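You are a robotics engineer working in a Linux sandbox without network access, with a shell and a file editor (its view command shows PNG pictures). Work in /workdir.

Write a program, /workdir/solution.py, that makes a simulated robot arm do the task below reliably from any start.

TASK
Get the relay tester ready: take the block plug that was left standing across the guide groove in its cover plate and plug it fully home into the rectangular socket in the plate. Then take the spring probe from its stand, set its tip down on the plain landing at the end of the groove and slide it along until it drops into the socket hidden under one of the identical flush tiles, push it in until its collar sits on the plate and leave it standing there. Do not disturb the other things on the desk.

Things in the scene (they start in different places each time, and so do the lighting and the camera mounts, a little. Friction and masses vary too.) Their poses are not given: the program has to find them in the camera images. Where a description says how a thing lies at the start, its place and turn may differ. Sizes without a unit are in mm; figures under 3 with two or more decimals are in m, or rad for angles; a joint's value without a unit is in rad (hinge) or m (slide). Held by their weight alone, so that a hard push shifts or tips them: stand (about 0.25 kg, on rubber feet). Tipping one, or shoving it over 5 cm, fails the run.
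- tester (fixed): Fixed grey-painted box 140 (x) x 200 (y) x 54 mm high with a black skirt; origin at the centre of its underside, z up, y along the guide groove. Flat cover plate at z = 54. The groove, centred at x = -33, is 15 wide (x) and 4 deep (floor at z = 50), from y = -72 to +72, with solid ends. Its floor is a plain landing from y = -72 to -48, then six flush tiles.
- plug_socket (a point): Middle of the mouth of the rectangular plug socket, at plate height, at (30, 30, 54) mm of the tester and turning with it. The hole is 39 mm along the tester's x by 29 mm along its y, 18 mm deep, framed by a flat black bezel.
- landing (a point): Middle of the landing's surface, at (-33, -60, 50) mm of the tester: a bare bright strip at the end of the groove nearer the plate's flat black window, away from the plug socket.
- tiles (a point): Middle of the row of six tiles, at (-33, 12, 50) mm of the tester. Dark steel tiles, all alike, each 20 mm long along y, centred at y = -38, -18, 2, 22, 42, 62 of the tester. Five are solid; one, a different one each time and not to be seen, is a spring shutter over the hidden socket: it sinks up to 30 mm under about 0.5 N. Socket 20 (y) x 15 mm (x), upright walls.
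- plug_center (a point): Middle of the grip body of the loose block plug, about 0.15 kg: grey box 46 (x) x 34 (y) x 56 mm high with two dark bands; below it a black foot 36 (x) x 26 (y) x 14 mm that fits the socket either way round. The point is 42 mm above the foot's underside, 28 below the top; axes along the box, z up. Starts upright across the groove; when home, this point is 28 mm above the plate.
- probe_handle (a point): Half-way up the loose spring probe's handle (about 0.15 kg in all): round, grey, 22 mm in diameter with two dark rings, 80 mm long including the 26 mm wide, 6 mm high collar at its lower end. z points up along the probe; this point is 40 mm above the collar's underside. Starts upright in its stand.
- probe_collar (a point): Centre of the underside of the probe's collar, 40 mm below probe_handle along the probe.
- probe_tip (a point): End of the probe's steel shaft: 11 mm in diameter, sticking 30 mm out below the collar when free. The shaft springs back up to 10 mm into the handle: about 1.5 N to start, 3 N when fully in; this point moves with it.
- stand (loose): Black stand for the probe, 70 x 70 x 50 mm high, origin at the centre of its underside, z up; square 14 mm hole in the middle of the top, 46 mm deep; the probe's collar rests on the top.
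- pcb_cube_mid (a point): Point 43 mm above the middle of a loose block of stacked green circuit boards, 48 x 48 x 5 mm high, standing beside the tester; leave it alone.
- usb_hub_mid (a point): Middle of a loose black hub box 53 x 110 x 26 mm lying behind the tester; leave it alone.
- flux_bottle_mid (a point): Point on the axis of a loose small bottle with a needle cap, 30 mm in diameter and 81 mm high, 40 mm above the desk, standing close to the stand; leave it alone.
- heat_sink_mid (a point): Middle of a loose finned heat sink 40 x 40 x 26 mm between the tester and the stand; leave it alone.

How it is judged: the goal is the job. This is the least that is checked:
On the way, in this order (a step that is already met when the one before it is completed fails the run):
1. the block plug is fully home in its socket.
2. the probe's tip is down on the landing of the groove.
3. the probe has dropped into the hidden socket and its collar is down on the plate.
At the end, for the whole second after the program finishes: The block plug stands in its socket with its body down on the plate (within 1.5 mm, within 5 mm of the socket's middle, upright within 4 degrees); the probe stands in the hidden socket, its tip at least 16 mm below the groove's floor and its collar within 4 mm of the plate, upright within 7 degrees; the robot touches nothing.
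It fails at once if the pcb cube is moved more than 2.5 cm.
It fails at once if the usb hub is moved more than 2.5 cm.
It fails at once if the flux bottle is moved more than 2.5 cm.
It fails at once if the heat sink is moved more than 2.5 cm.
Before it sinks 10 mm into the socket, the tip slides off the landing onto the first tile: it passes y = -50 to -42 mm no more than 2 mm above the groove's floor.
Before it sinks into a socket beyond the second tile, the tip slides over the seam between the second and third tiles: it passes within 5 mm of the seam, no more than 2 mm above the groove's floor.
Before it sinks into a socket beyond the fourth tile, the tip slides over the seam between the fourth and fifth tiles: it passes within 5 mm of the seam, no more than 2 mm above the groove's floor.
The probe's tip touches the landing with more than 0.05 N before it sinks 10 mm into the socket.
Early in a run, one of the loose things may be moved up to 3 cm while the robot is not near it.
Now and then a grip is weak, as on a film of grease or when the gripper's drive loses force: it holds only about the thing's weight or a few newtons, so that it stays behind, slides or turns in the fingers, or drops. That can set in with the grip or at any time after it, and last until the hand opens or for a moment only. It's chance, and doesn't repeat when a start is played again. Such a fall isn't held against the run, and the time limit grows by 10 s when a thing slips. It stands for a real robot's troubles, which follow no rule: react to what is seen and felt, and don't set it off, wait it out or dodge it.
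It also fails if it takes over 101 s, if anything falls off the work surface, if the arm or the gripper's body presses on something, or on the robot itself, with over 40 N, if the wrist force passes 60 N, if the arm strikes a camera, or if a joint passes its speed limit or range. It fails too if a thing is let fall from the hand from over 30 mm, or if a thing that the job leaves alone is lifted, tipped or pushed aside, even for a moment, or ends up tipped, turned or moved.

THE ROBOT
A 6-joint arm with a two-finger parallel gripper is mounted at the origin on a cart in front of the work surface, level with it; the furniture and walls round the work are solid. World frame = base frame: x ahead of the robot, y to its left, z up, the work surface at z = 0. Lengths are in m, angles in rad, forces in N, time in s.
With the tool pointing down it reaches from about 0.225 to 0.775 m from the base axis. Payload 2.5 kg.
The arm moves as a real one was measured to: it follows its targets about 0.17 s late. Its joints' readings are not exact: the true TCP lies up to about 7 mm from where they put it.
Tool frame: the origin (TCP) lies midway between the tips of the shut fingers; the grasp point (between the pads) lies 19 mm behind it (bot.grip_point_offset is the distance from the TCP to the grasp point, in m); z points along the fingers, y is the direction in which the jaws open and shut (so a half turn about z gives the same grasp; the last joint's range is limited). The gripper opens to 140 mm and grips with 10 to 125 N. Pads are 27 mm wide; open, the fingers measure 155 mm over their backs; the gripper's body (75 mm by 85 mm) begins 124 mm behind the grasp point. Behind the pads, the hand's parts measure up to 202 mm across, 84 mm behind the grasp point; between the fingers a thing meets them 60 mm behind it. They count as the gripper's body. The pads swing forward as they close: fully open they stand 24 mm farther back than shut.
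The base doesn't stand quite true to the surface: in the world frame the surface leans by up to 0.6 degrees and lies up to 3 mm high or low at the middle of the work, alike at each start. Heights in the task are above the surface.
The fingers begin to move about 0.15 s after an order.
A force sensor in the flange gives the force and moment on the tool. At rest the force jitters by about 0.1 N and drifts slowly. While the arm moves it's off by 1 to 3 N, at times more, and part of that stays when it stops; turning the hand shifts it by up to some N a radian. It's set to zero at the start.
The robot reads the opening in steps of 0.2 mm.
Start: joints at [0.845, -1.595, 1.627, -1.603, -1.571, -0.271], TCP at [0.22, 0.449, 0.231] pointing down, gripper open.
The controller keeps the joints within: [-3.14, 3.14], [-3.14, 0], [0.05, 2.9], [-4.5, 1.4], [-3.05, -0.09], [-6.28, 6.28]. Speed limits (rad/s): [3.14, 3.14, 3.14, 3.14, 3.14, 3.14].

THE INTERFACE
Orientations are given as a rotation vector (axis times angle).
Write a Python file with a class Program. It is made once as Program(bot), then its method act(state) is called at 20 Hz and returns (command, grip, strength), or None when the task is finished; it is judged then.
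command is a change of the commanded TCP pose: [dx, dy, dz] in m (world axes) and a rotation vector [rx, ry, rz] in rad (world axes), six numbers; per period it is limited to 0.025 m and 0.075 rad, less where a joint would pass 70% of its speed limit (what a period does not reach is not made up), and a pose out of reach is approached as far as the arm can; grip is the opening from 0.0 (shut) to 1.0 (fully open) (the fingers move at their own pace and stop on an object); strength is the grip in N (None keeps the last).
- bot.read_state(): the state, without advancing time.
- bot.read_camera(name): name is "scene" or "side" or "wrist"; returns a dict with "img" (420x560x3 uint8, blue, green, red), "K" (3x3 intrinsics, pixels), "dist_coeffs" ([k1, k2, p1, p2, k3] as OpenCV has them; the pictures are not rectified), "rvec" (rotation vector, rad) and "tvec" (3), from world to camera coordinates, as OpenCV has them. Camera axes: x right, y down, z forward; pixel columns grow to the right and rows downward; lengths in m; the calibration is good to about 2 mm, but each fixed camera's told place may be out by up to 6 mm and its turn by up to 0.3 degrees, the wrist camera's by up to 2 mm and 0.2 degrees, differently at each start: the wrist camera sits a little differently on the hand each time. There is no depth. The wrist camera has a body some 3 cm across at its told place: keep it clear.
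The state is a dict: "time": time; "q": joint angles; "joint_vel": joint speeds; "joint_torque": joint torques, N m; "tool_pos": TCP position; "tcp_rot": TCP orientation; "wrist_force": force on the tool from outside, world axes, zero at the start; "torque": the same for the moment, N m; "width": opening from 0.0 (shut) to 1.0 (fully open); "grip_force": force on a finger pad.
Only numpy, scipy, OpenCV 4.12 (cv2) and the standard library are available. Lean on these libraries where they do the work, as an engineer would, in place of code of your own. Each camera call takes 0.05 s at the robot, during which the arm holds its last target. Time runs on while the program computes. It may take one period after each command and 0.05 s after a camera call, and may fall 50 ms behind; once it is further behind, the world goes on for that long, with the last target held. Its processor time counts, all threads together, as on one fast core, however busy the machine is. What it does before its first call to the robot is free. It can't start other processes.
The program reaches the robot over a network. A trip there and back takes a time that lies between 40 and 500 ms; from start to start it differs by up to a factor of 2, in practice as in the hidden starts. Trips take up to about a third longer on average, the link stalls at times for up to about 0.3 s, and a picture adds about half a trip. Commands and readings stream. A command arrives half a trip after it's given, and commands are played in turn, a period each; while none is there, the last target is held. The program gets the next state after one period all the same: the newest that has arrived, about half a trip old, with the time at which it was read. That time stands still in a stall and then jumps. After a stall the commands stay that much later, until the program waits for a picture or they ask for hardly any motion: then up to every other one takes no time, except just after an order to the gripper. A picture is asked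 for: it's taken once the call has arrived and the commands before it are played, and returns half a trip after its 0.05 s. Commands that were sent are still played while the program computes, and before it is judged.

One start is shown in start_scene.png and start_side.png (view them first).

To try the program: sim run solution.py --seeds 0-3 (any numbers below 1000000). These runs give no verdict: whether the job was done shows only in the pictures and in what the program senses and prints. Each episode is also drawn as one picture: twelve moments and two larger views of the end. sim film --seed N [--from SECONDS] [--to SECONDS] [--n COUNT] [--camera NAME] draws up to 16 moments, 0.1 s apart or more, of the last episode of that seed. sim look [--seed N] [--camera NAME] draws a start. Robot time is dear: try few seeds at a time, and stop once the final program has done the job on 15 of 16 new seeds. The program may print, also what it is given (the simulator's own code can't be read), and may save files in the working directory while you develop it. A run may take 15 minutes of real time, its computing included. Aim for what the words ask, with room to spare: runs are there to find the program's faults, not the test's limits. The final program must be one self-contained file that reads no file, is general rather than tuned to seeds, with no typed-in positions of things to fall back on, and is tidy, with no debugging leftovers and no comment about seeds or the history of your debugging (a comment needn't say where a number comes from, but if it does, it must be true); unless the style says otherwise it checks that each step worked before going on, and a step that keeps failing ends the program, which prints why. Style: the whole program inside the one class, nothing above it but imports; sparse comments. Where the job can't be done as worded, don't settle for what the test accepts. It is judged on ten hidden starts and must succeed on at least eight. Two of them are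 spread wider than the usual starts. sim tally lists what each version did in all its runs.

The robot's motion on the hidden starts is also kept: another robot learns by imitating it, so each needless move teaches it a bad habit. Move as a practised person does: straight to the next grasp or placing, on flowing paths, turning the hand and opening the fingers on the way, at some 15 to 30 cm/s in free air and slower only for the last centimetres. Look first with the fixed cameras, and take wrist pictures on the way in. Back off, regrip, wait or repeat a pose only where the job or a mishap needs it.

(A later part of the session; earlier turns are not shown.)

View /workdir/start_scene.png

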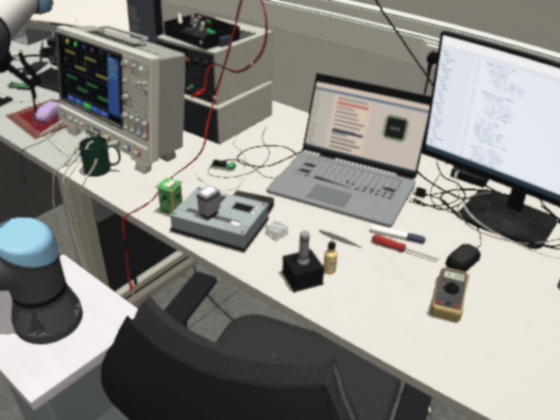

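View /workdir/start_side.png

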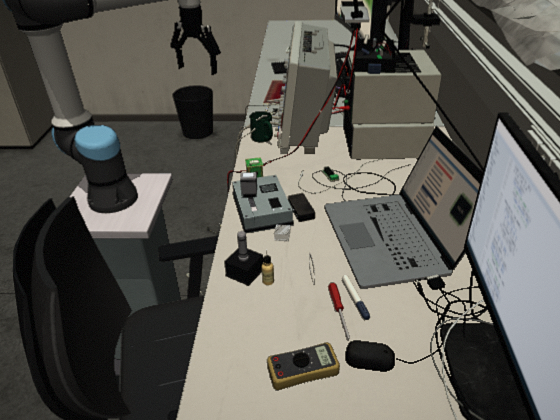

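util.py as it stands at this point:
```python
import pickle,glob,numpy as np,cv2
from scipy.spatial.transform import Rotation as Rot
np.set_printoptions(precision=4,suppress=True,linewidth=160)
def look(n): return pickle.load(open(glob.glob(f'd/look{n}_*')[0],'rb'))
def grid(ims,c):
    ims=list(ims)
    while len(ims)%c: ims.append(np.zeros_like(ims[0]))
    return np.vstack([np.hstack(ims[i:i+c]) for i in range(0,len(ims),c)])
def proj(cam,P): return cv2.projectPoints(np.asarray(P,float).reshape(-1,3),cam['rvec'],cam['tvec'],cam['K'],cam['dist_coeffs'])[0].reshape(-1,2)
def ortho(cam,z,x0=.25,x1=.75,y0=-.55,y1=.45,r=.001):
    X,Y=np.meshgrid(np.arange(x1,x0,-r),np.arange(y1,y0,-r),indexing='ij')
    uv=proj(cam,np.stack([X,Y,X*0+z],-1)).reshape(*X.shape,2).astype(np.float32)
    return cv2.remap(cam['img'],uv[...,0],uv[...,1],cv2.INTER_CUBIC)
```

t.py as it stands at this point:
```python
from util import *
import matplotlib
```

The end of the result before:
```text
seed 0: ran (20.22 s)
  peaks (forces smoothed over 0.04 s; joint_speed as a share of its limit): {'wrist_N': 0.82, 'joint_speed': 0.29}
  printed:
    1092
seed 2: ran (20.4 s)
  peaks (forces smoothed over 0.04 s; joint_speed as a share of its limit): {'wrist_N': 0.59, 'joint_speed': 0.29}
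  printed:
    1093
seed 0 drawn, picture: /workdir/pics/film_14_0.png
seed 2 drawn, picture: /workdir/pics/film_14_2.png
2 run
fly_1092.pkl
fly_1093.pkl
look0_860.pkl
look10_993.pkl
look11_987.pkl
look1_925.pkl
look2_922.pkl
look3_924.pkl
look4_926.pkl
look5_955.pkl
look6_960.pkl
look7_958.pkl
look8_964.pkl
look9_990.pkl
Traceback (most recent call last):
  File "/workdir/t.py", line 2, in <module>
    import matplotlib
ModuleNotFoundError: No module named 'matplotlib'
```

```bash
cd /workdir; cat >> util.py <<'E'
def plot(t,series,W=1700,H=170):
    out=[]
    t=np.array(t)
    for name,Y in series:
        Y=np.array(Y,float).reshape(len(t),-1); im=np.full((H,W,3),255,np.uint8); lo,hi=Y.min(),Y.max()+1e-9
        X=(t-t[0])/(t[-1]-t[0])*(W-70)+60
        for k in range(int(t[0])+1,int(t[-1])+1):
            x=int((k-t[0])/(t[-1]-t[0])*(W-70)+60); cv2.line(im,(x,0),(x,H),(225,225,225)); cv2.putText(im,str(k),(x,H-2),0,.35,(0,0,0))
        for v in np.linspace(lo,hi,5):
            y=int(H-12-(v-lo)/(hi-lo)*(H-24)); cv2.line(im,(55,y),(W,y),(225,225,225)); cv2.putText(im,'%.2f'%v,(0,y+4),0,.4,(0,0,0))
        for j in range(Y.shape[1]):
            cv2.polylines(im,[np.int32(np.c_[X,H-12-(Y[:,j]-lo)/(hi-lo)*(H-24)]*16)],False,[(0,0,220),(0,160,0),(220,0,0),(0,0,0),(200,0,200),(0,200,200)][j],1,cv2.LINE_AA,4)
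        cv2.putText(im,name,(70,14),0,.5,(0,0,0)); out.append(im)
    return np.vstack(out)
E
cat > t.py <<'E'
from util import *
ims=[];pl=[]
for f in ['1092','1093']:
    log,pics=pickle.load(open(f'd/fly_{f}.pkl','rb'))
    ims+=[p[1]['img'] for p in pics[2:]]
    for c,p,st in pics[2:]:
        R=Rot.from_rotvec(p['rvec']); print(st['time'],-R.inv().apply(p['tvec']),st['tool_pos'],st['width'])
    t=[s['time'] for s,_ in log]
    pl.append(plot(t,[('err',[(p-s['tool_pos'])*1000 for s,p in log]),('F',[s['wrist_force'] for s,p in log]),('T',[s['torque'] for s,p in log]),('w',[s['width'] for s,p in log])]))
    print(np.diff(t)[:100]); print(log[-1][1]-log[-1][0]['tool_pos'])
cv2.imwrite('a.png',grid(ims,3)); cv2.imwrite('b.png',np.vstack(pl))
E
python3 t.py
```

View /workdir/a.png

View /workdir/b.png

```text
3.6417 [0.504  0.0278 0.4147] [0.4199 0.0303 0.19  ] 0.4494857142857142
4.575 [0.5049 0.0253 0.4145] [0.42 0.03 0.19] 0.4494857142857142
6.4 [0.5049 0.0253 0.3745] [0.42 0.03 0.15] 0.4494857142857142
7.8333 [0.5049 0.0253 0.3745] [0.42 0.03 0.15] 0.2394
17.3833 [ 0.5649 -0.2546  0.4045] [ 0.48 -0.25  0.18] 0.39940714285714285
18.8083 [ 0.5649 -0.2547  0.4045] [ 0.48 -0.25  0.18] 0.0
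[0.775  0.0417 0.05   0.0583 0.05   0.05   0.05   0.05   0.05   0.0417 0.05   0.05   0.05   0.05   0.0583 0.05   0.0417 0.05   0.0583 0.0417 0.0583 0.0417
 0.0583 0.0333 0.0584 0.0583 0.0417 0.0583 0.05   0.05   0.0417 0.05   0.0583 0.0417 0.0583 0.05   0.05   0.05   0.0333 0.0667 0.0417 0.05   0.05   0.05
 0.05   0.0583 0.05   0.05   0.0417 0.0583 0.4667 0.0583 0.0417 0.05   0.0583 0.05   0.0417 0.0583 0.0417 0.0583 0.475  0.0417 0.0583 0.05   0.0417 0.0583
 0.05   0.05   0.05   0.0417 0.0583 0.0417 0.05   0.05   0.05   0.05   0.0583 0.0417 0.05   0.05   0.0583 0.05   0.05   0.05   0.05   0.05   0.05   0.0417
 0.4916 0.05   0.0417 0.05   0.05   0.05   0.05   0.05   0.05   0.0583 0.05   0.0417]
[-0. -0. -0.]
3.7 [0.504  0.0278 0.4147] [0.4199 0.0303 0.19  ] 0.4494857142857142
4.65 [0.5049 0.0253 0.4145] [0.42 0.03 0.19] 0.4494857142857142
6.5083 [0.5049 0.0253 0.3745] [0.42 0.03 0.15] 0.4494857142857142
7.95 [0.5049 0.0253 0.3745] [0.42 0.03 0.15] 0.2394
17.5 [ 0.5649 -0.2547  0.4045] [ 0.48 -0.25  0.18] 0.39940714285714285
18.9667 [ 0.5649 -0.2547  0.4045] [ 0.48 -0.25  0.18] 0.0
[0.8083 0.0417 0.05   0.0583 0.0417 0.0583 0.05   0.05   0.0417 0.05   0.05   0.05   0.0583 0.0334 0.0583 0.05   0.0583 0.05   0.0417 0.0583 0.05   0.05
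 0.0334 0.0666 0.05   0.05   0.0417 0.0583 0.05   0.0417 0.0417 0.0583 0.0583 0.0417 0.0583 0.05   0.0417 0.05   0.05   0.05   0.0583 0.0334 0.0583 0.05
 0.0417 0.05   0.0583 0.0583 0.05   0.05   0.4917 0.0417 0.0666 0.0417 0.0417 0.0666 0.0417 0.05   0.0583 0.0417 0.5    0.05   0.05   0.05   0.05   0.0583
 0.0417 0.05   0.0583 0.0417 0.05   0.05   0.0583 0.05   0.0417 0.0583 0.0334 0.0583 0.0583 0.05   0.0417 0.05   0.05   0.05   0.05   0.05   0.05   0.0583
 0.4917 0.0583 0.0417 0.05   0.0583 0.05   0.05   0.0417 0.05   0.0583 0.0417 0.0583]
[-0.  0. -0.]
```

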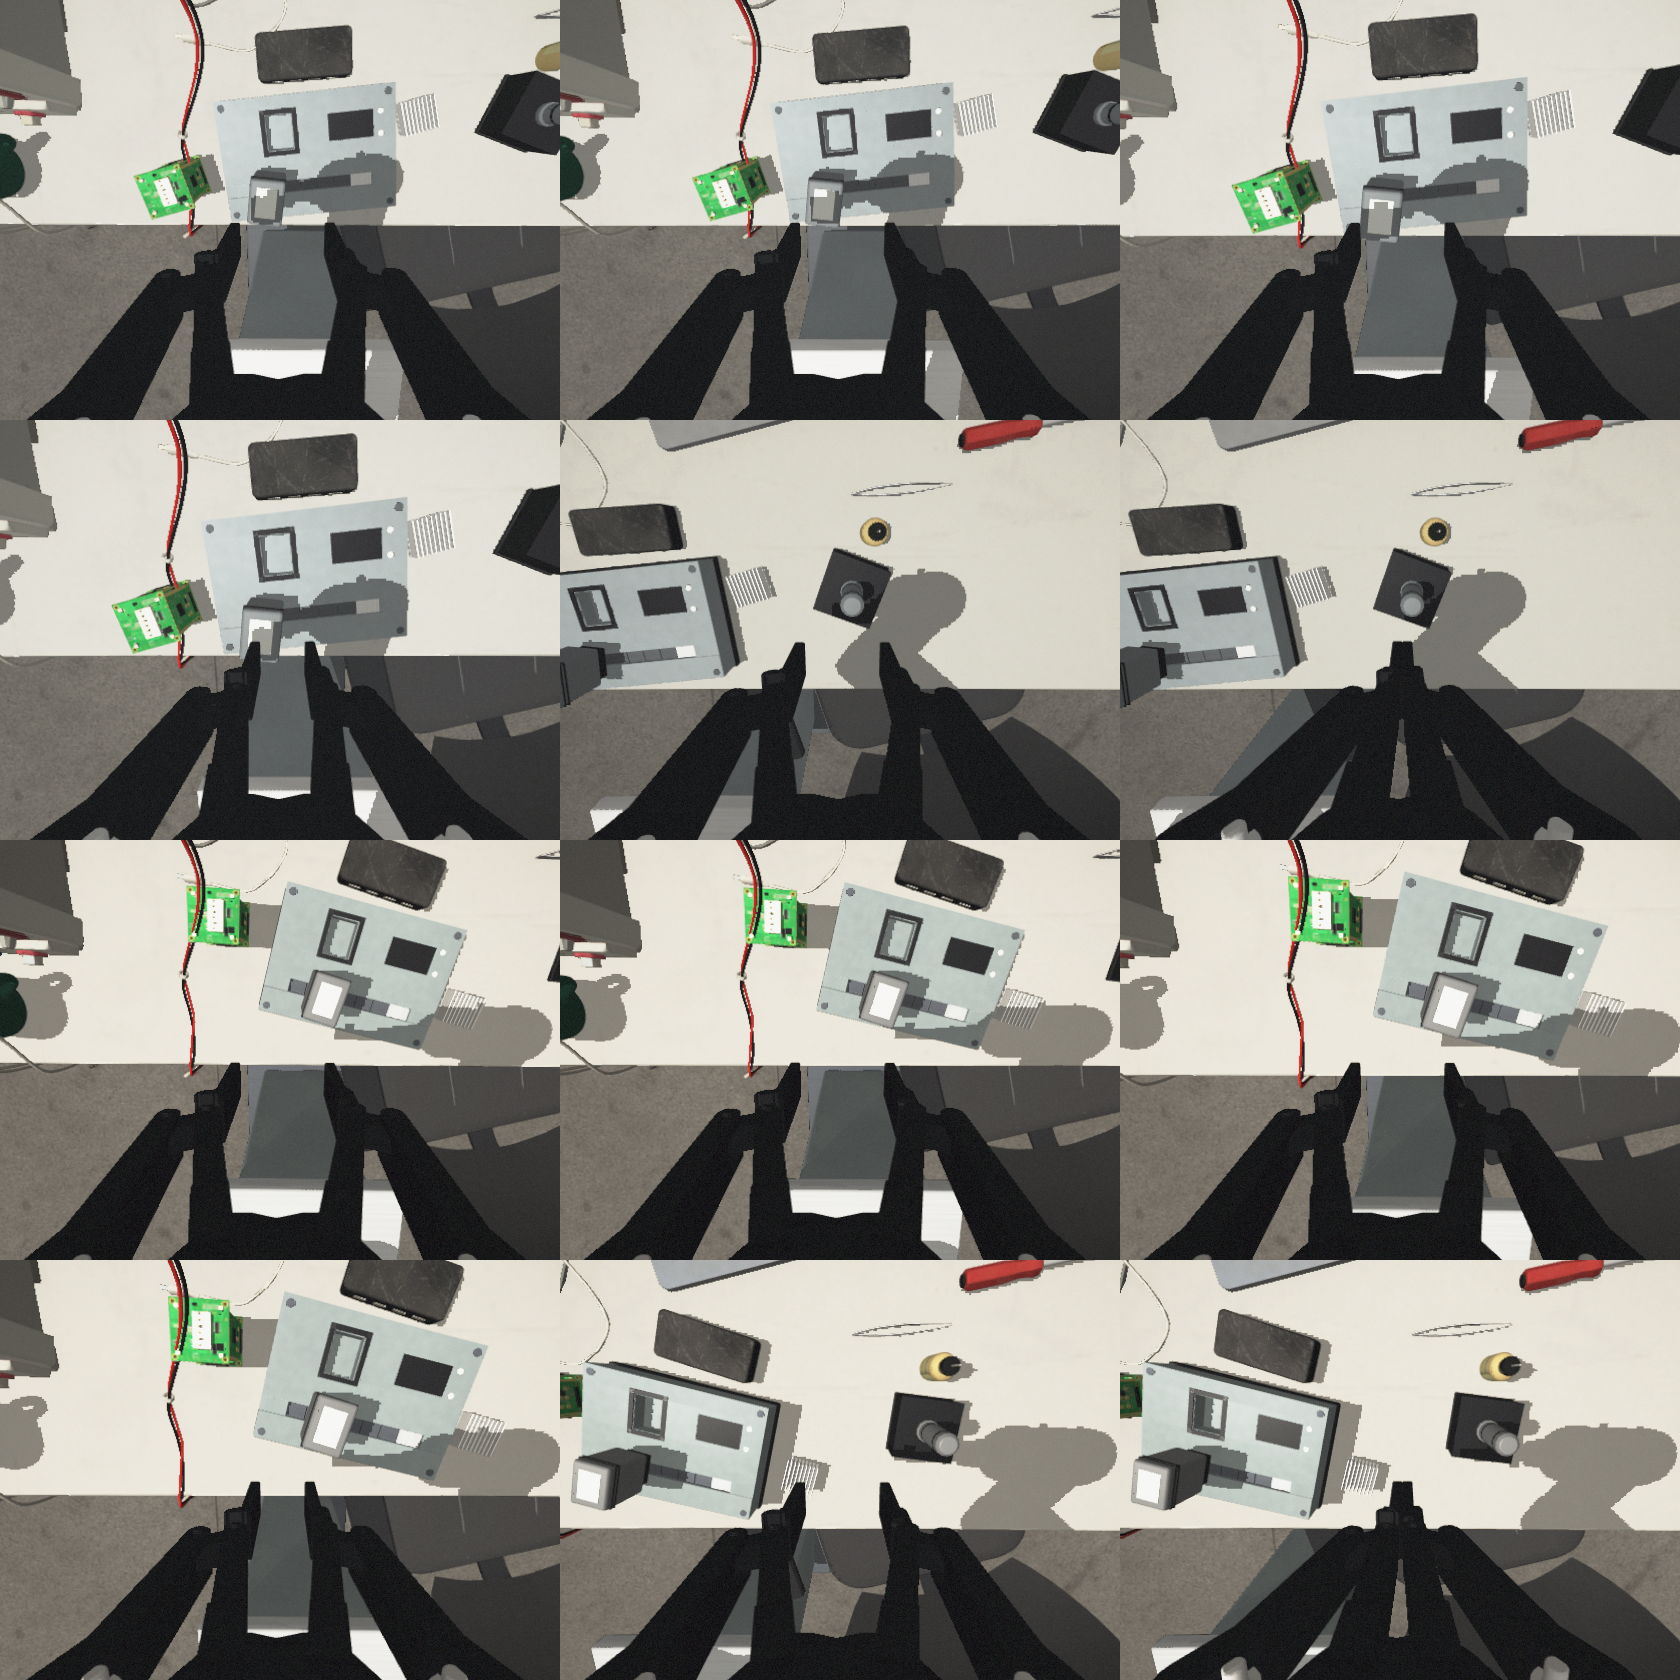

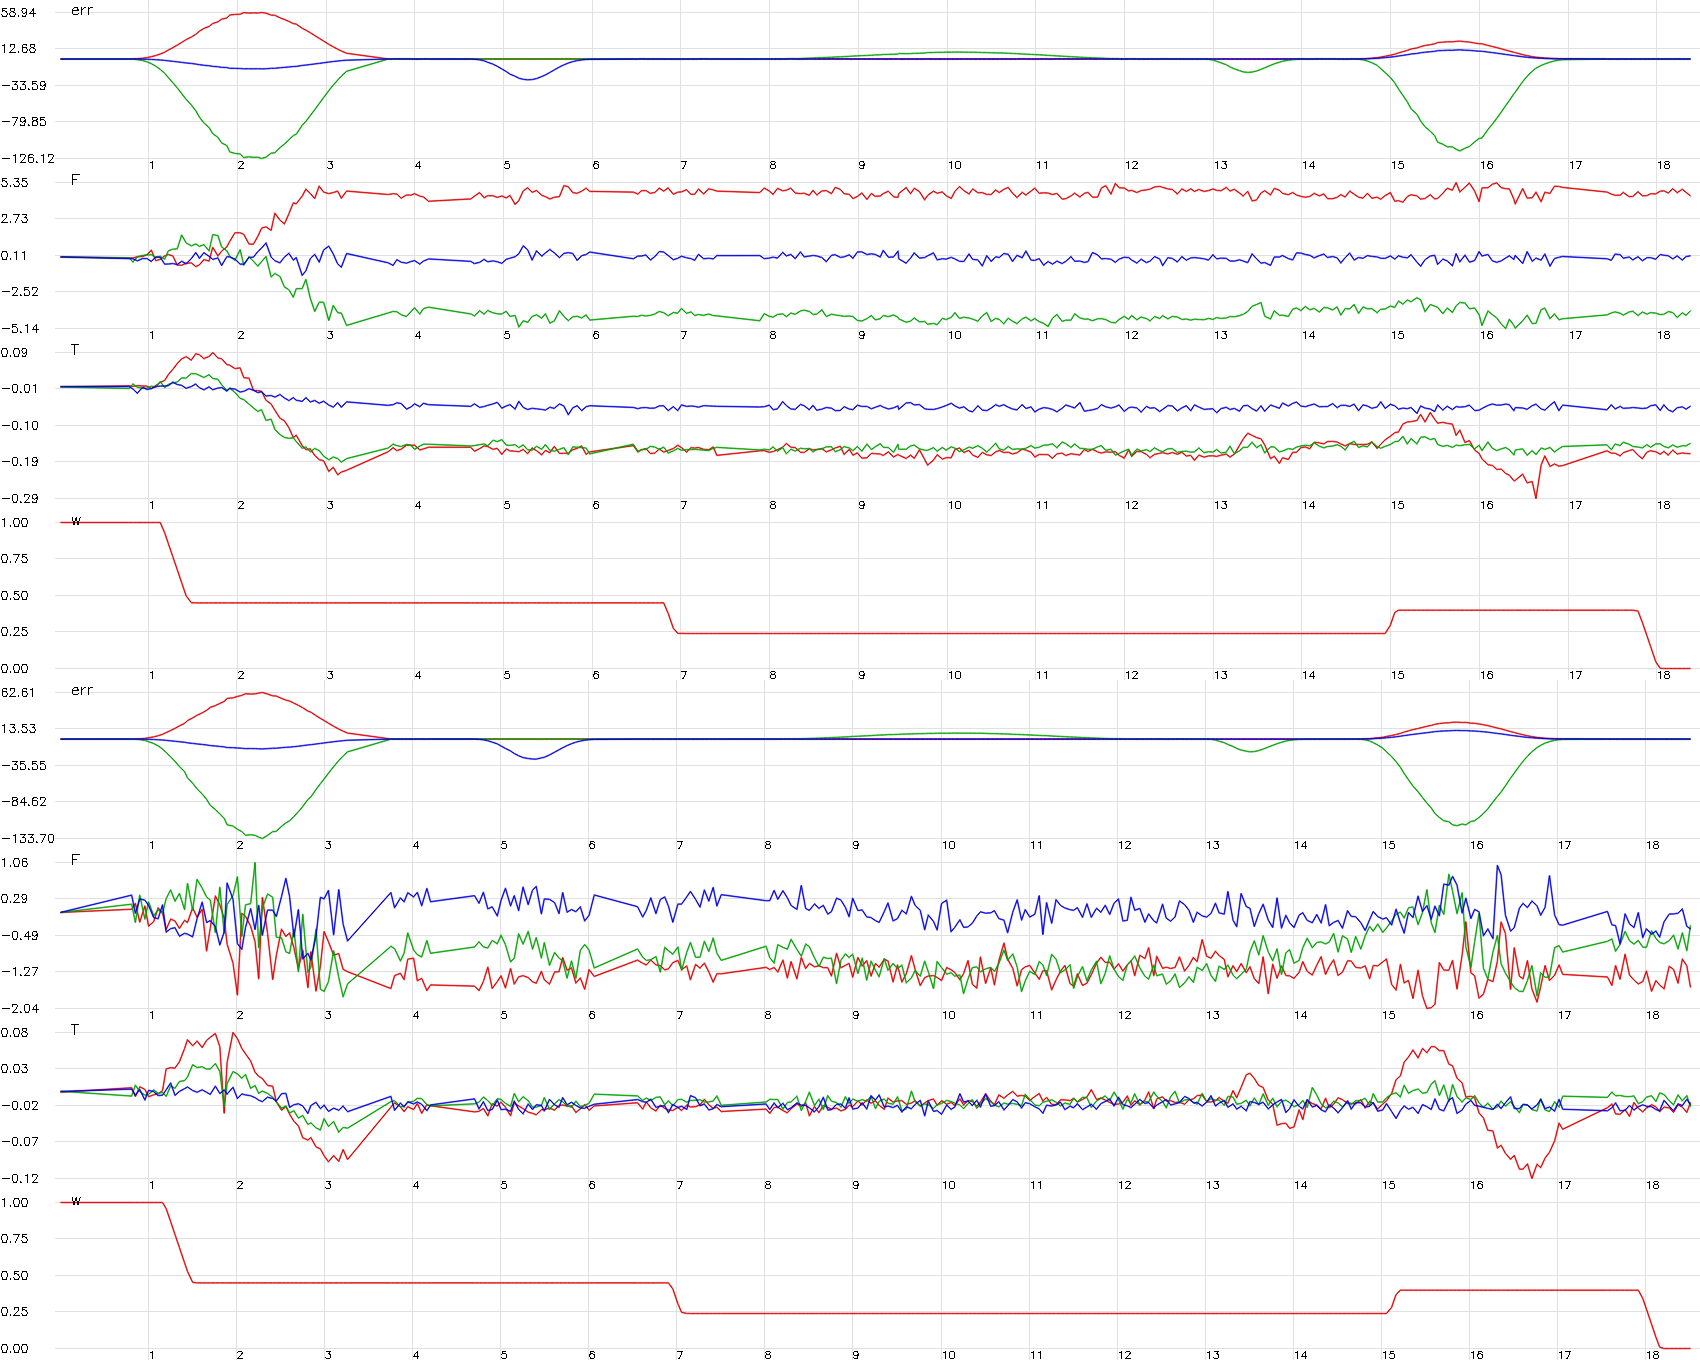

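```bash
cd /workdir; cat > t.py <<'E'
from util import *
a=pickle.load(open(f'd/fly_1092.pkl','rb'))[1]; b=pickle.load(open(f'd/fly_1093.pkl','rb'))[1]
z=lambda im,x,y,w,h,f: cv2.resize(im[y:y+h,x:x+w],None,fx=f,fy=f,interpolation=cv2.INTER_CUBIC)
g=lambda im:(255*(im/255.)**.6).astype(np.uint8)
cv2.imwrite('a.png',np.vstack([grid([z(a[4][1]['img'],190,60,240,200,4),z(b[4][1]['img'],245,25,240,200,4)],2),grid([g(z(a[6][1]['img'],230,90,120,120,4)),g(z(b[6][1]['img'],310,85,120,120,4)),g(z(b[6][1]['img'],0,140,120,120,4)),g(z(a[6][1]['img'],220,200,120,120,4))],4)]))
E
python3 t.py
```

View /workdir/a.png

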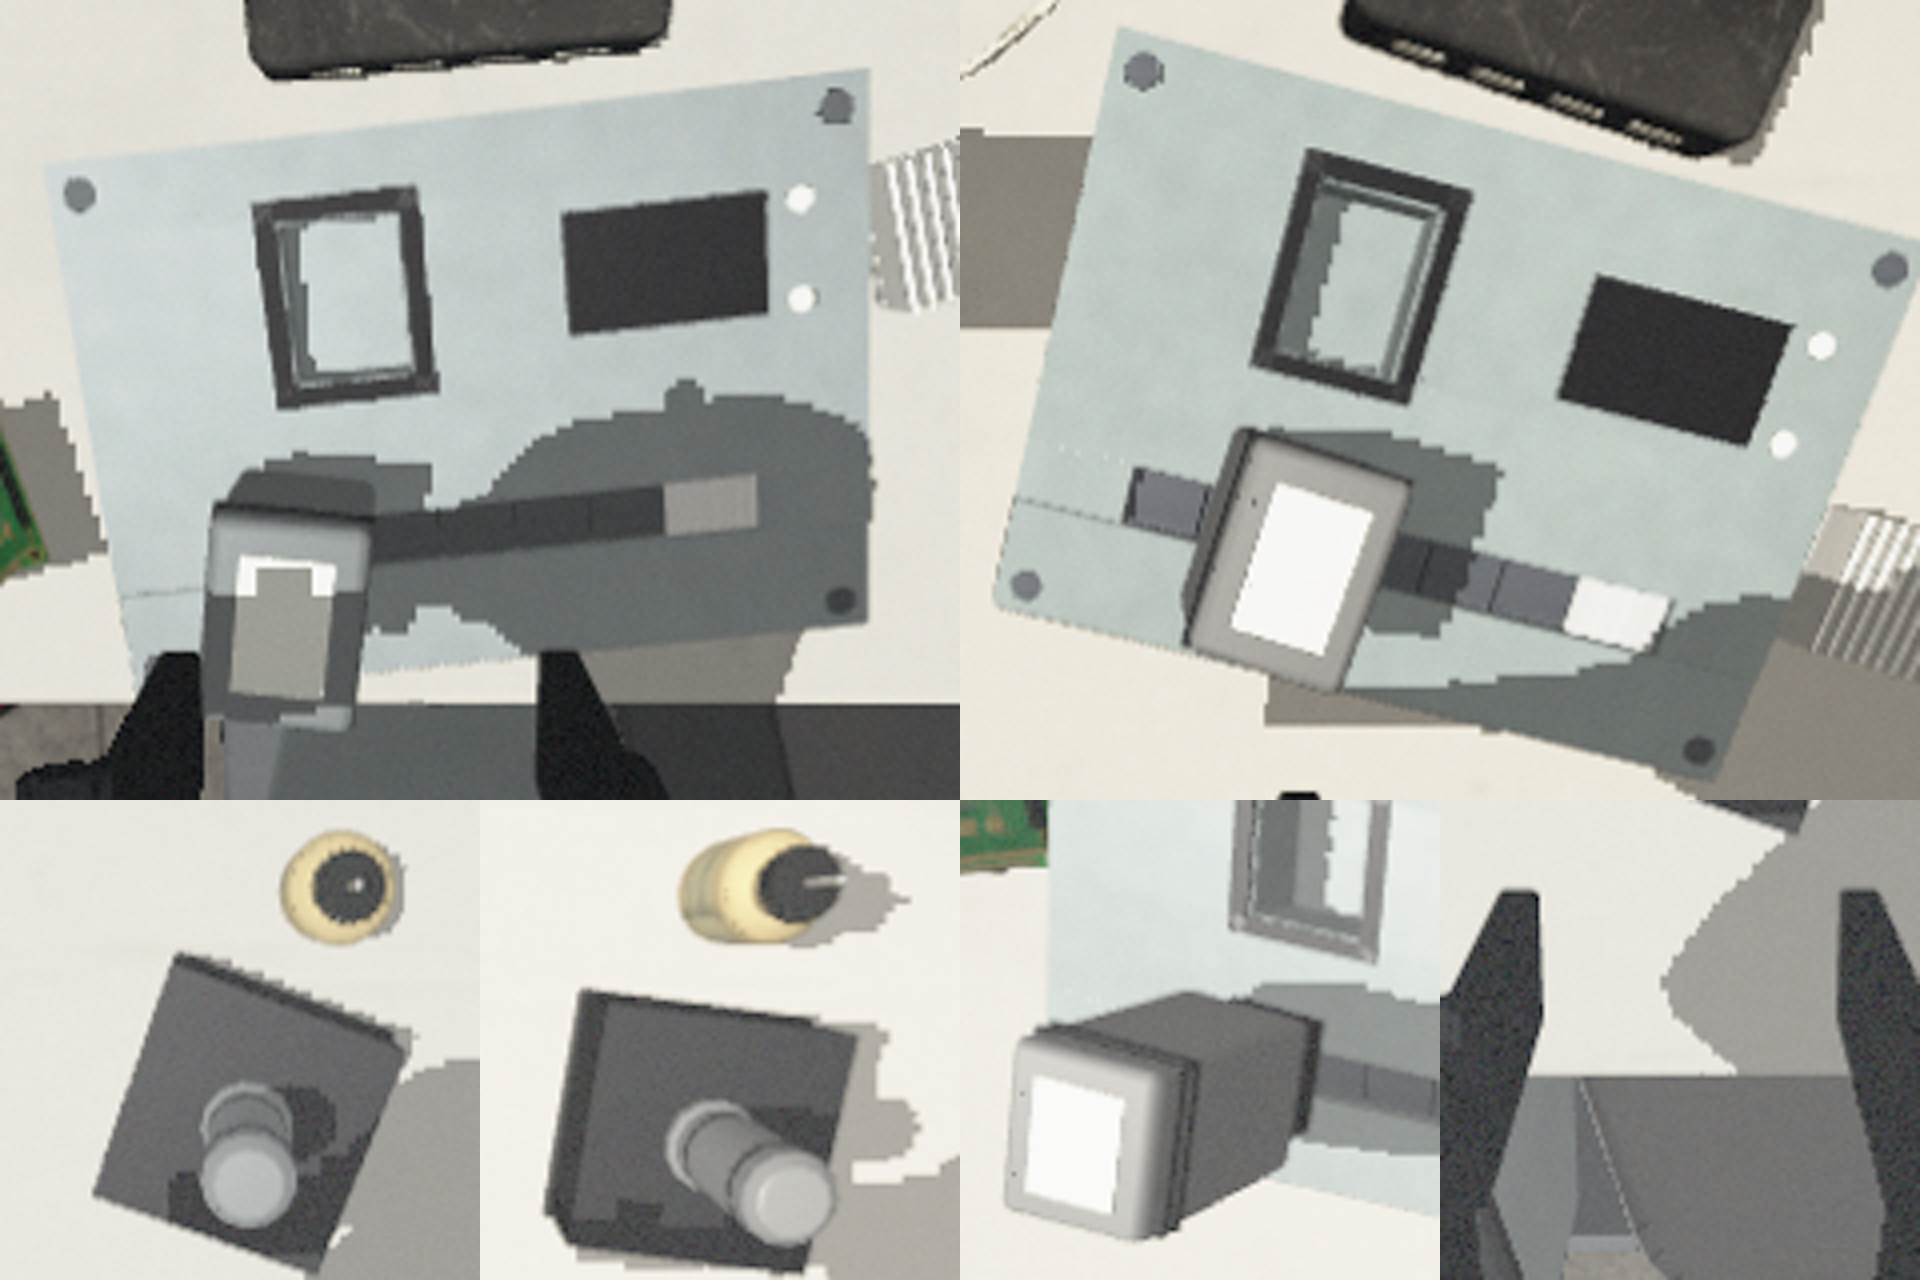

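```bash
cd /workdir; cat > vis.py <<'E'
import numpy as np, cv2
from scipy.spatial.transform import Rotation as Rot
from scipy.optimize import least_squares
def prep(c):
    c=dict(c); c['R']=Rot.from_rotvec(c['rvec']).as_matrix(); c['eye']=-c['R'].T@c['tvec']
    c['grey']=cv2.cvtColor(c['img'],cv2.COLOR_BGR2GRAY).astype(np.float32); return c
def project(c,P):
    q=P@c['R'].T+c['tvec']; x=q[...,:2]/q[...,2:]
    r2=(x*x).sum(-1,keepdims=True)
    return x*(1+c['dist_coeffs'][0]*r2)*c['K'][0,0]+c['K'][:2,2]
def sample(c,uv,key='grey'):
    uv=uv.astype(np.float32); return cv2.remap(c[key],uv[...,0],uv[...,1],cv2.INTER_LINEAR,borderMode=cv2.BORDER_REPLICATE)
def rect(cx,cy,w,h,z,pol,step=3,trim=2,sides='xXyY'):
    o=[]
    for s in sides:
        ax='xy'.index(s.lower()); sg=1 if s.isupper() else -1
        L=(h,w)[ax]/2-trim
        for t in np.linspace(-L,L,int(2*L/step)+1):
            p=[cx,cy,z]; p[ax]+=sg*(w,h)[ax]/2; p[1-ax]+=t; n=[0,0,0]; n[ax]=sg
            o.append([*(np.array(p)/1000),*n,pol])
    return np.array(o)
def ring(cx,cy,r,z,pol,n=12):
    a=np.arange(n)*2*np.pi/n; c,s=np.cos(a),np.sin(a)
    return np.c_[(cx+r*c)/1000,(cy+r*s)/1000,0*a+z/1000,c,s,0*a,0*a+pol]
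def fit(c,M,p,R,sig,reaches=(.005,.003,.0015,.0015)):
    p0,R0=p,R; x=np.zeros(6); sig=np.array(sig)
    place=lambda x,Q:Q@(Rot.from_rotvec(x[3:])*R0).as_matrix().T+p0+x[:3]
    for reach in reaches:
        s=np.arange(-reach-.0005,reach+.00051,.00025)
        uv=project(c,place(x,M[:,None,:3]+s[:,None]*M[:,None,3:6]))
        v=sample(c,uv); g=v[:,4:]-v[:,:-4]; g=np.where(M[:,6:]==0,abs(g),g*M[:,6:]); s=s[2:-2]
        k=np.clip((g*(1-.5*(s/reach)**2)).argmax(1),1,len(s)-2); i=np.arange(len(M))
        w=np.maximum(g-.4*g[i,k][:,None],0)*(abs(s-s[k][:,None])<.0013)+1e-9
        d=(w*s).sum(1)/w.sum(1); ok=g[i,k]>4+.04*v[i,k+2]
        Q=M[ok]; tgt=project(c,place(x,Q[:,:3]+d[ok,None]*Q[:,3:6]))
        t=project(c,place(x,Q[:,:3]+.001*np.cross([0,0,1],Q[:,3:6])))-project(c,place(x,Q[:,:3])); t/=np.linalg.norm(t,axis=1)[:,None]; n=t[:,::-1]*[1,-1]
        f=lambda x:np.r_[((project(c,place(x,Q[:,:3]))-tgt)*n).sum(1),.3*x/sig]
        x=least_squares(f,x,loss='cauchy',f_scale=reach*250,x_scale=sig,max_nfev=8).x
    r=np.full(len(M),np.nan); r[ok]=f(x)[:-6]
    return p0+x[:3],Rot.from_rotvec(x[3:])*R0,(abs(r)<.6).mean(),np.where(ok,d,np.nan)
def back(c,uv,z):
    d=c['R'].T@np.r_[cv2.undistortPoints(np.array([[uv]],float),c['K'],c['dist_coeffs']).ravel(),1]; return c['eye']+d*(z-c['eye'][2])/d[2]
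def rectify(c,p,R,z,hx,hy,r):
    X,Y=np.meshgrid(np.arange(hx,-hx,-r),np.arange(hy,-hy,-r),indexing='ij')
    return sample(c,project(c,np.stack([X,Y,X*0+z],-1)@R.as_matrix().T+p),'img')
E
cat > t.py <<'E'
from util import *; from vis import *
a=pickle.load(open(f'd/fly_1092.pkl','rb'))[1]; b=pickle.load(open(f'd/fly_1093.pkl','rb'))[1]
M=np.vstack([rect(0,0,140,200,0,1,trim=4),rect(-33,0,15,144,0,1,sides='xX')])
ims=[]
for P,c1,c2 in [(a,(190+45/4,60+165/4),(190+870/4,60+68/4)),(b,(245+158/4,25+27/4),(245+975/4,25+245/4))]:
    c=prep(P[4][1]); A=back(c,c1,.054);B=back(c,c2,.054); y=(A-B)/np.linalg.norm(A-B); yaw=np.arctan2(y[1],y[0])-np.pi/2
    R=Rot.from_euler('z',yaw); p=(A+B)/2-R.apply([.07,0,0])
    for k in [2,3,4,5,6]:
        c=prep(P[k][1]); q,Q,s,d=fit(c,M,p,R,[.02,.02,.01,.01,.01,.1]); print(q,Q.as_euler('xyz',degrees=True),s)
        if k==4: ims.append(rectify(c,q,Q,0,.075,.105,.0002))
im=np.vstack(ims)
for j in range(2):
  for k in range(-100,101,10): cv2.putText(im,str(k),(int((105-k)*5)-8,j*750+12),0,.35,(0,0,255)); cv2.line(im,(int((105-k)*5),j*750+15),(int((105-k)*5),j*750+750),(0,0,255),1)
  for k in range(-70,71,10): cv2.putText(im,str(k),(0,j*750+(75-k)*5),0,.35,(0,0,255)); cv2.line(im,(20,j*750+(75-k)*5),(1050,j*750+(75-k)*5),(0,0,255),1)
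cv2.imwrite('a.png',im)
E
python3 t.py
```

View /workdir/a.png

```text
[0.4666 0.0018 0.0563] [ 0.1569 -0.1393  6.0091] 0.5318471337579618
[0.4667 0.0021 0.0562] [-0.2938 -0.0944  6.0147] 0.5286624203821656
[0.4657 0.002  0.0558] [-0.305  -1.3836  6.2059] 0.4681528662420382
[0.4657 0.002  0.0558] [-0.4418 -1.4952  6.2117] 0.49044585987261147
[ 0.4694 -0.0116  0.0735] [-1.2119 -7.5175  6.2205] 0.47770700636942676
[ 0.4935 -0.0526  0.0574] [ -1.3576  -2.4548 -13.958 ] 0.7038216560509554
[ 0.4933 -0.0527  0.0574] [ -1.1634  -2.9623 -13.9195] 0.7292993630573248
[ 0.4935 -0.0533  0.0565] [ -0.2338  -1.3452 -13.871 ] 0.732484076433121
[ 0.4935 -0.0533  0.0565] [ -0.2437  -1.344  -13.8674] 0.7484076433121019
[ 0.493  -0.0604  0.0598] [  5.1967  -3.0569 -17.1619] 0.36942675159235666
```

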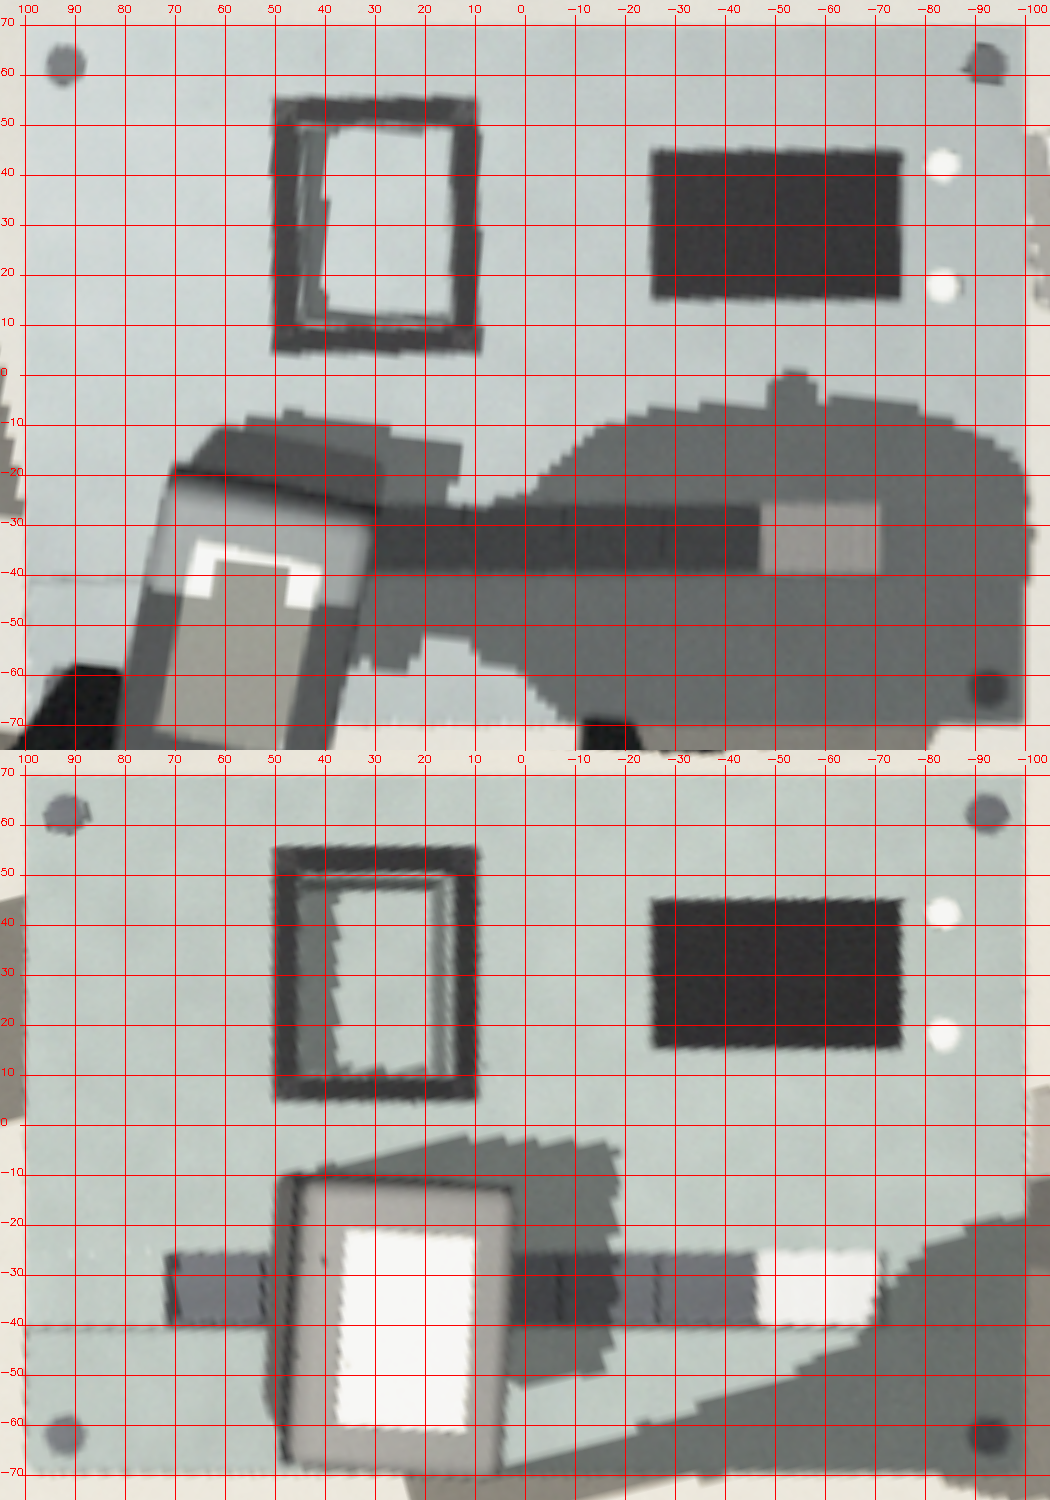

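```bash
cd /workdir; cat >> vis.py <<'E'
PLATE=np.vstack([rect(30,30,51,41,0,1),rect(30,-50,30,50,0,1),rect(0,0,140,200,0,0,step=6,trim=4),rect(-33,12,15,120,0,1,step=6,sides='xX')]+[ring(a*62,b*92,4,0,1,8) for a in(-1,1) for b in (-1,1)]+[ring(a,-83.5,3.5,0,-1,6) for a in (18,42)])
LABEL=np.vstack([rect(0,0,30,20,0,-1,step=1.5,trim=1.5)])
def plan(c,z,centre,half,res):
    x=centre[0]+np.arange(-round(half[0]/res),round(half[0]/res)+1)*res; y=centre[1]+np.arange(-round(half[1]/res),round(half[1]/res)+1)*res
    X,Y=np.meshgrid(x,y,indexing='ij'); P=np.stack([X,Y,0*X+z],-1)
    return np.log(sample(c,project(c,P))+15),P
def slopes(im,floor):
    im=cv2.GaussianBlur(im,(0,0),.8); g=np.dstack(np.gradient(im)); return g/(np.linalg.norm(g,axis=2,keepdims=True)+floor)
def votes(field,M,yaw,res):
    c,s=np.cos(yaw),np.sin(yaw); A=np.array([[c,s],[-s,c]]); k=np.rint(M[:,:2]@A/res).astype(int); n=M[:,3:5]@A*M[:,6:]
    h=abs(k).max(); T=np.zeros((2*h+1,2*h+1,2),np.float32); np.add.at(T,(k[:,0]+h,k[:,1]+h),n)
    return sum(cv2.filter2D(field[...,i],-1,T[...,i],borderType=cv2.BORDER_CONSTANT) for i in (0,1))/abs(M[:,6]).sum()
def search(cams,M,z,centre,half,yaws,res,slack=0,floor=.03):
    fs=[]
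    for c in cams: im,P=plan(c,z,centre,half,res); fs.append(slopes(im,floor))
    best=[]
    for yaw in yaws:
        v=[votes(f,M,yaw,res) for f in fs]
        tot=sum(.8*cv2.dilate(a,np.ones((2*slack+1,)*2))+.2*a for a in v)/len(v); i=np.unravel_index(tot.argmax(),tot.shape); best.append((tot[i],yaw,P[i]))
    return max(best,key=lambda b:b[0]),best
E
cat > t.py <<'E'
from util import *; from vis import *; import time
a=pickle.load(open(f'd/fly_1092.pkl','rb'))[1]; b=pickle.load(open(f'd/fly_1093.pkl','rb'))[1]
cv2.setNumThreads(1)
for P,p,yaw in [(a,[.4666,.002,.056],6),(b,[.4935,-.053,.056],-14)]:
    for k in [2,3,4,5]:
        c=prep(P[k][1]); t=time.time(); q,Q,s,d=fit(c,PLATE,np.array(p),Rot.from_euler('z',yaw,degrees=True),[.02,.02,.01,.01,.01,.1]); print(q,Q.as_euler('xyz',degrees=True),s,time.time()-t)
        i=0
        for r in [(30,30,51,41,3,2),(30,-50,30,50,3,2),(0,0,140,200,6,4)]:
            o=[]
            for sd in 'xXyY':
                n=len(rect(*r[:4],0,1,step=r[4],trim=r[5],sides=sd)); o.append(np.nanmedian(d[i:i+n])*1000); i+=n
            print('   ',np.round(o,2),end='')
        print()
        t=time.time();(s,y,pp),_=search([c],LABEL,q[2]+.07,q,(.12,.12),np.radians(np.arange(-90,90,7.5)),.0015)
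        u,U,s2,d=fit(c,LABEL,pp,Rot.from_euler('z',y),[.02,.02,.00001,.001,.001,.1],(.003,.0015,.0015))
        i=0;o=[]
        for sd in 'xXyY':
            n=len(rect(0,0,30,20,0,-1,step=1.5,trim=1.5,sides=sd)); o.append(np.nanmedian(d[i:i+n])*1000); i+=n
        print('  label',s,u,U.as_euler('xyz',degrees=True),s2,np.round(o,2),time.time()-t)
CO=np.vstack([rect(30,30,51,41,0,1),rect(30,-50,30,50,0,1),rect(-33,12,15,120,0,1,step=4,sides='xX'),rect(-33,-60,15,24,0,-1),rect(0,0,140,200,0,-1,step=8,sides='xy')])
ST=rect(0,0,70,70,0,1)
ims=[]
for i in range(12):
    d=look(i); cams=[prep(d[c]) for c in ['scene','side']]; t=time.time()
    (s,y,p),al=search(cams,CO,.054,(.55,0),(.25,.45),np.radians(np.arange(-180,180,7.5)),.004,1)
    print(i,'%.2f %.0f'%(s,np.degrees(y)),p,'second %.2f'%max(b[0] for b in al if abs(b[1]-y)>.3),'%.2f'%(time.time()-t),end=' ')
    R=Rot.from_euler('z',y)
    (s2,y2,p2),al=search(cams,LABEL,.124,p,(.1,.12),y+np.radians([-20,0,20]),.003,2)
    print('%.2f'%s2,R.inv().apply(p2-p))
E
python3 t.py
```

```text
[0.466  0.002  0.0566] [-0.0704 -1.1045  6.1921] 0.7401315789473685 0.016458749771118164
    [ 0.03 -0.17  0.24  0.05]    [-0.08 -0.25 -0.04  0.02]    [ 0.07  0.56 -0.05 -0.17]
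  label 0.8721821692682081 [0.4957 0.0315 0.1266] [-0.     -0.0003  6.8668] 0.7741935483870968 [0.   0.02 0.07 0.5 ] 0.05417227745056152
[0.4659 0.0019 0.0565] [ 0.0561 -0.9871  6.1887] 0.7039473684210527 0.012568473815917969
    [ 0.09 -0.13  0.2   0.13]    [-0.07 -0.17 -0.04  0.04]    [ 0.03  0.73 -0.04 -0.38]
  label 0.8680502368557839 [0.496  0.031  0.1265] [ 0.0007 -0.0004  6.5034] 0.8387096774193549 [-0.04 -0.07  0.08  0.4 ] 0.0532832145690918
[0.4657 0.0019 0.056 ] [-0.1745 -1.2503  6.229 ] 0.7006578947368421 0.013068437576293945
    [ 0.01 -0.07  0.13  0.11]    [-0.14 -0.03  0.06  0.04]    [-0.06 -0.01 -0.04 -0.13]
  label 0.8677013766381049 [0.4965 0.0311 0.126 ] [-0.0003 -0.0009  5.9982] 0.6935483870967742 [-0.17 -0.68 -0.06 -0.23] 0.05487704277038574
[0.4657 0.0019 0.0561] [-0.1714 -1.4104  6.2351] 0.7401315789473685 0.013031721115112305
    [ 0.   -0.05  0.1   0.11]    [-0.1  -0.04  0.02  0.05]    [-0.04  0.01 -0.03 -0.08]
  label 0.8673541161321825 [0.4965 0.0311 0.1261] [-0.0004 -0.0009  6.0308] 0.7096774193548387 [-0.16 -0.69 -0.07 -0.18] 0.05440163612365723
[ 0.4938 -0.0536  0.0571] [ -0.2906  -0.9852 -13.8923] 0.9078947368421053 0.012941837310791016
    [-0.24  0.07 -0.07 -0.02]    [-0.25  0.01  0.05 -0.17]    [-0.01 -0.14  0.01  0.39]
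  label 0.8337063327912363 [ 0.523  -0.0225  0.1271] [  0.0051  -0.0003 -14.3442] 0.6935483870967742 [ 0.11  0.02 -0.13 -0.93] 0.054465293884277344
[ 0.4937 -0.0535  0.057 ] [ -0.3049  -0.9118 -13.8845] 0.8848684210526315 0.013479471206665039
    [-0.24  0.09 -0.07  0.06]    [-0.23  0.01  0.02 -0.21]    [-0.14 -0.15 -0.08  0.27]
  label 0.8294871545607045 [ 0.5232 -0.0229  0.127 ] [  0.0043  -0.0021 -14.2845] 0.6612903225806451 [ 0.28  0.07 -0.16 -0.99] 0.053897857666015625
[ 0.4937 -0.0534  0.0568] [ -0.2843  -0.707  -13.879 ] 0.8947368421052632 0.012763261795043945
    [-0.1   0.14 -0.08 -0.02]    [-0.15 -0.01  0.17 -0.17]    [-0.07 -0.15 -0.11  0.02]
  label 0.8224968448761971 [ 0.5222 -0.0209  0.1268] [  0.0031   0.0043 -13.9122] 0.5483870967741935 [-0.52 -0.37 -0.06 -1.3 ] 0.054952144622802734
[ 0.4937 -0.0534  0.0569] [ -0.2788  -0.7022 -13.8798] 0.9177631578947368 0.012833595275878906
    [-0.14  0.13 -0.04 -0.  ]    [-0.16 -0.03  0.12 -0.15]    [-0.11 -0.14 -0.13  0.03]
  label 0.821959218671245 [ 0.5249 -0.0215  0.1269] [  0.0039  -0.0031 -14.1111] 0.5645161290322581 [ 0.82  0.07 -0.06 -1.32] 0.05371522903442383
0 0.65 7 [0.462 0.    0.054] second 0.34 0.24 0.75 [-0.0294  0.0523  0.07  ]
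1 0.55 15 [0.474 0.08  0.054] second 0.33 0.24 0.68 [-0.0332  0.0151  0.07  ]
2 0.62 -15 [ 0.49  -0.048  0.054] second 0.39 0.24 0.76 [-0.0341  0.0344  0.07  ]
3 0.48 0 [ 0.458 -0.044  0.054] second 0.33 0.23 0.70 [-0.027 -0.027  0.07 ]
4 0.51 0 [0.462 0.048 0.054] second 0.33 0.24 0.69 [-0.03   0.006  0.07 ]
5 0.69 7 [0.518 0.052 0.054] second 0.37 0.24 0.70 [-0.0324  0.0527  0.07  ]
6 0.48 -7 [ 0.454 -0.08   0.054] second 0.36 0.24 0.76 [-0.0369 -0.0412  0.07  ]
7 0.54 -7 [ 0.522 -0.036  0.054] second 0.33 0.24 0.72 [-0.0349 -0.0106  0.07  ]
8 0.45 7 [ 0.466 -0.012  0.054] second 0.32 0.23 0.70 [-0.0323 -0.0381  0.07  ]
9 0.53 0 [ 0.498 -0.044  0.054] second 0.32 0.23 0.73 [-0.036  0.03   0.07 ]
10 0.43 -15 [ 0.474 -0.068  0.054] second 0.33 0.23 0.72 [-0.0336 -0.037   0.07  ]
11 0.63 15 [0.51  0.02  0.054] second 0.36 0.24 0.71 [-0.0344 -0.0125  0.07  ]
```

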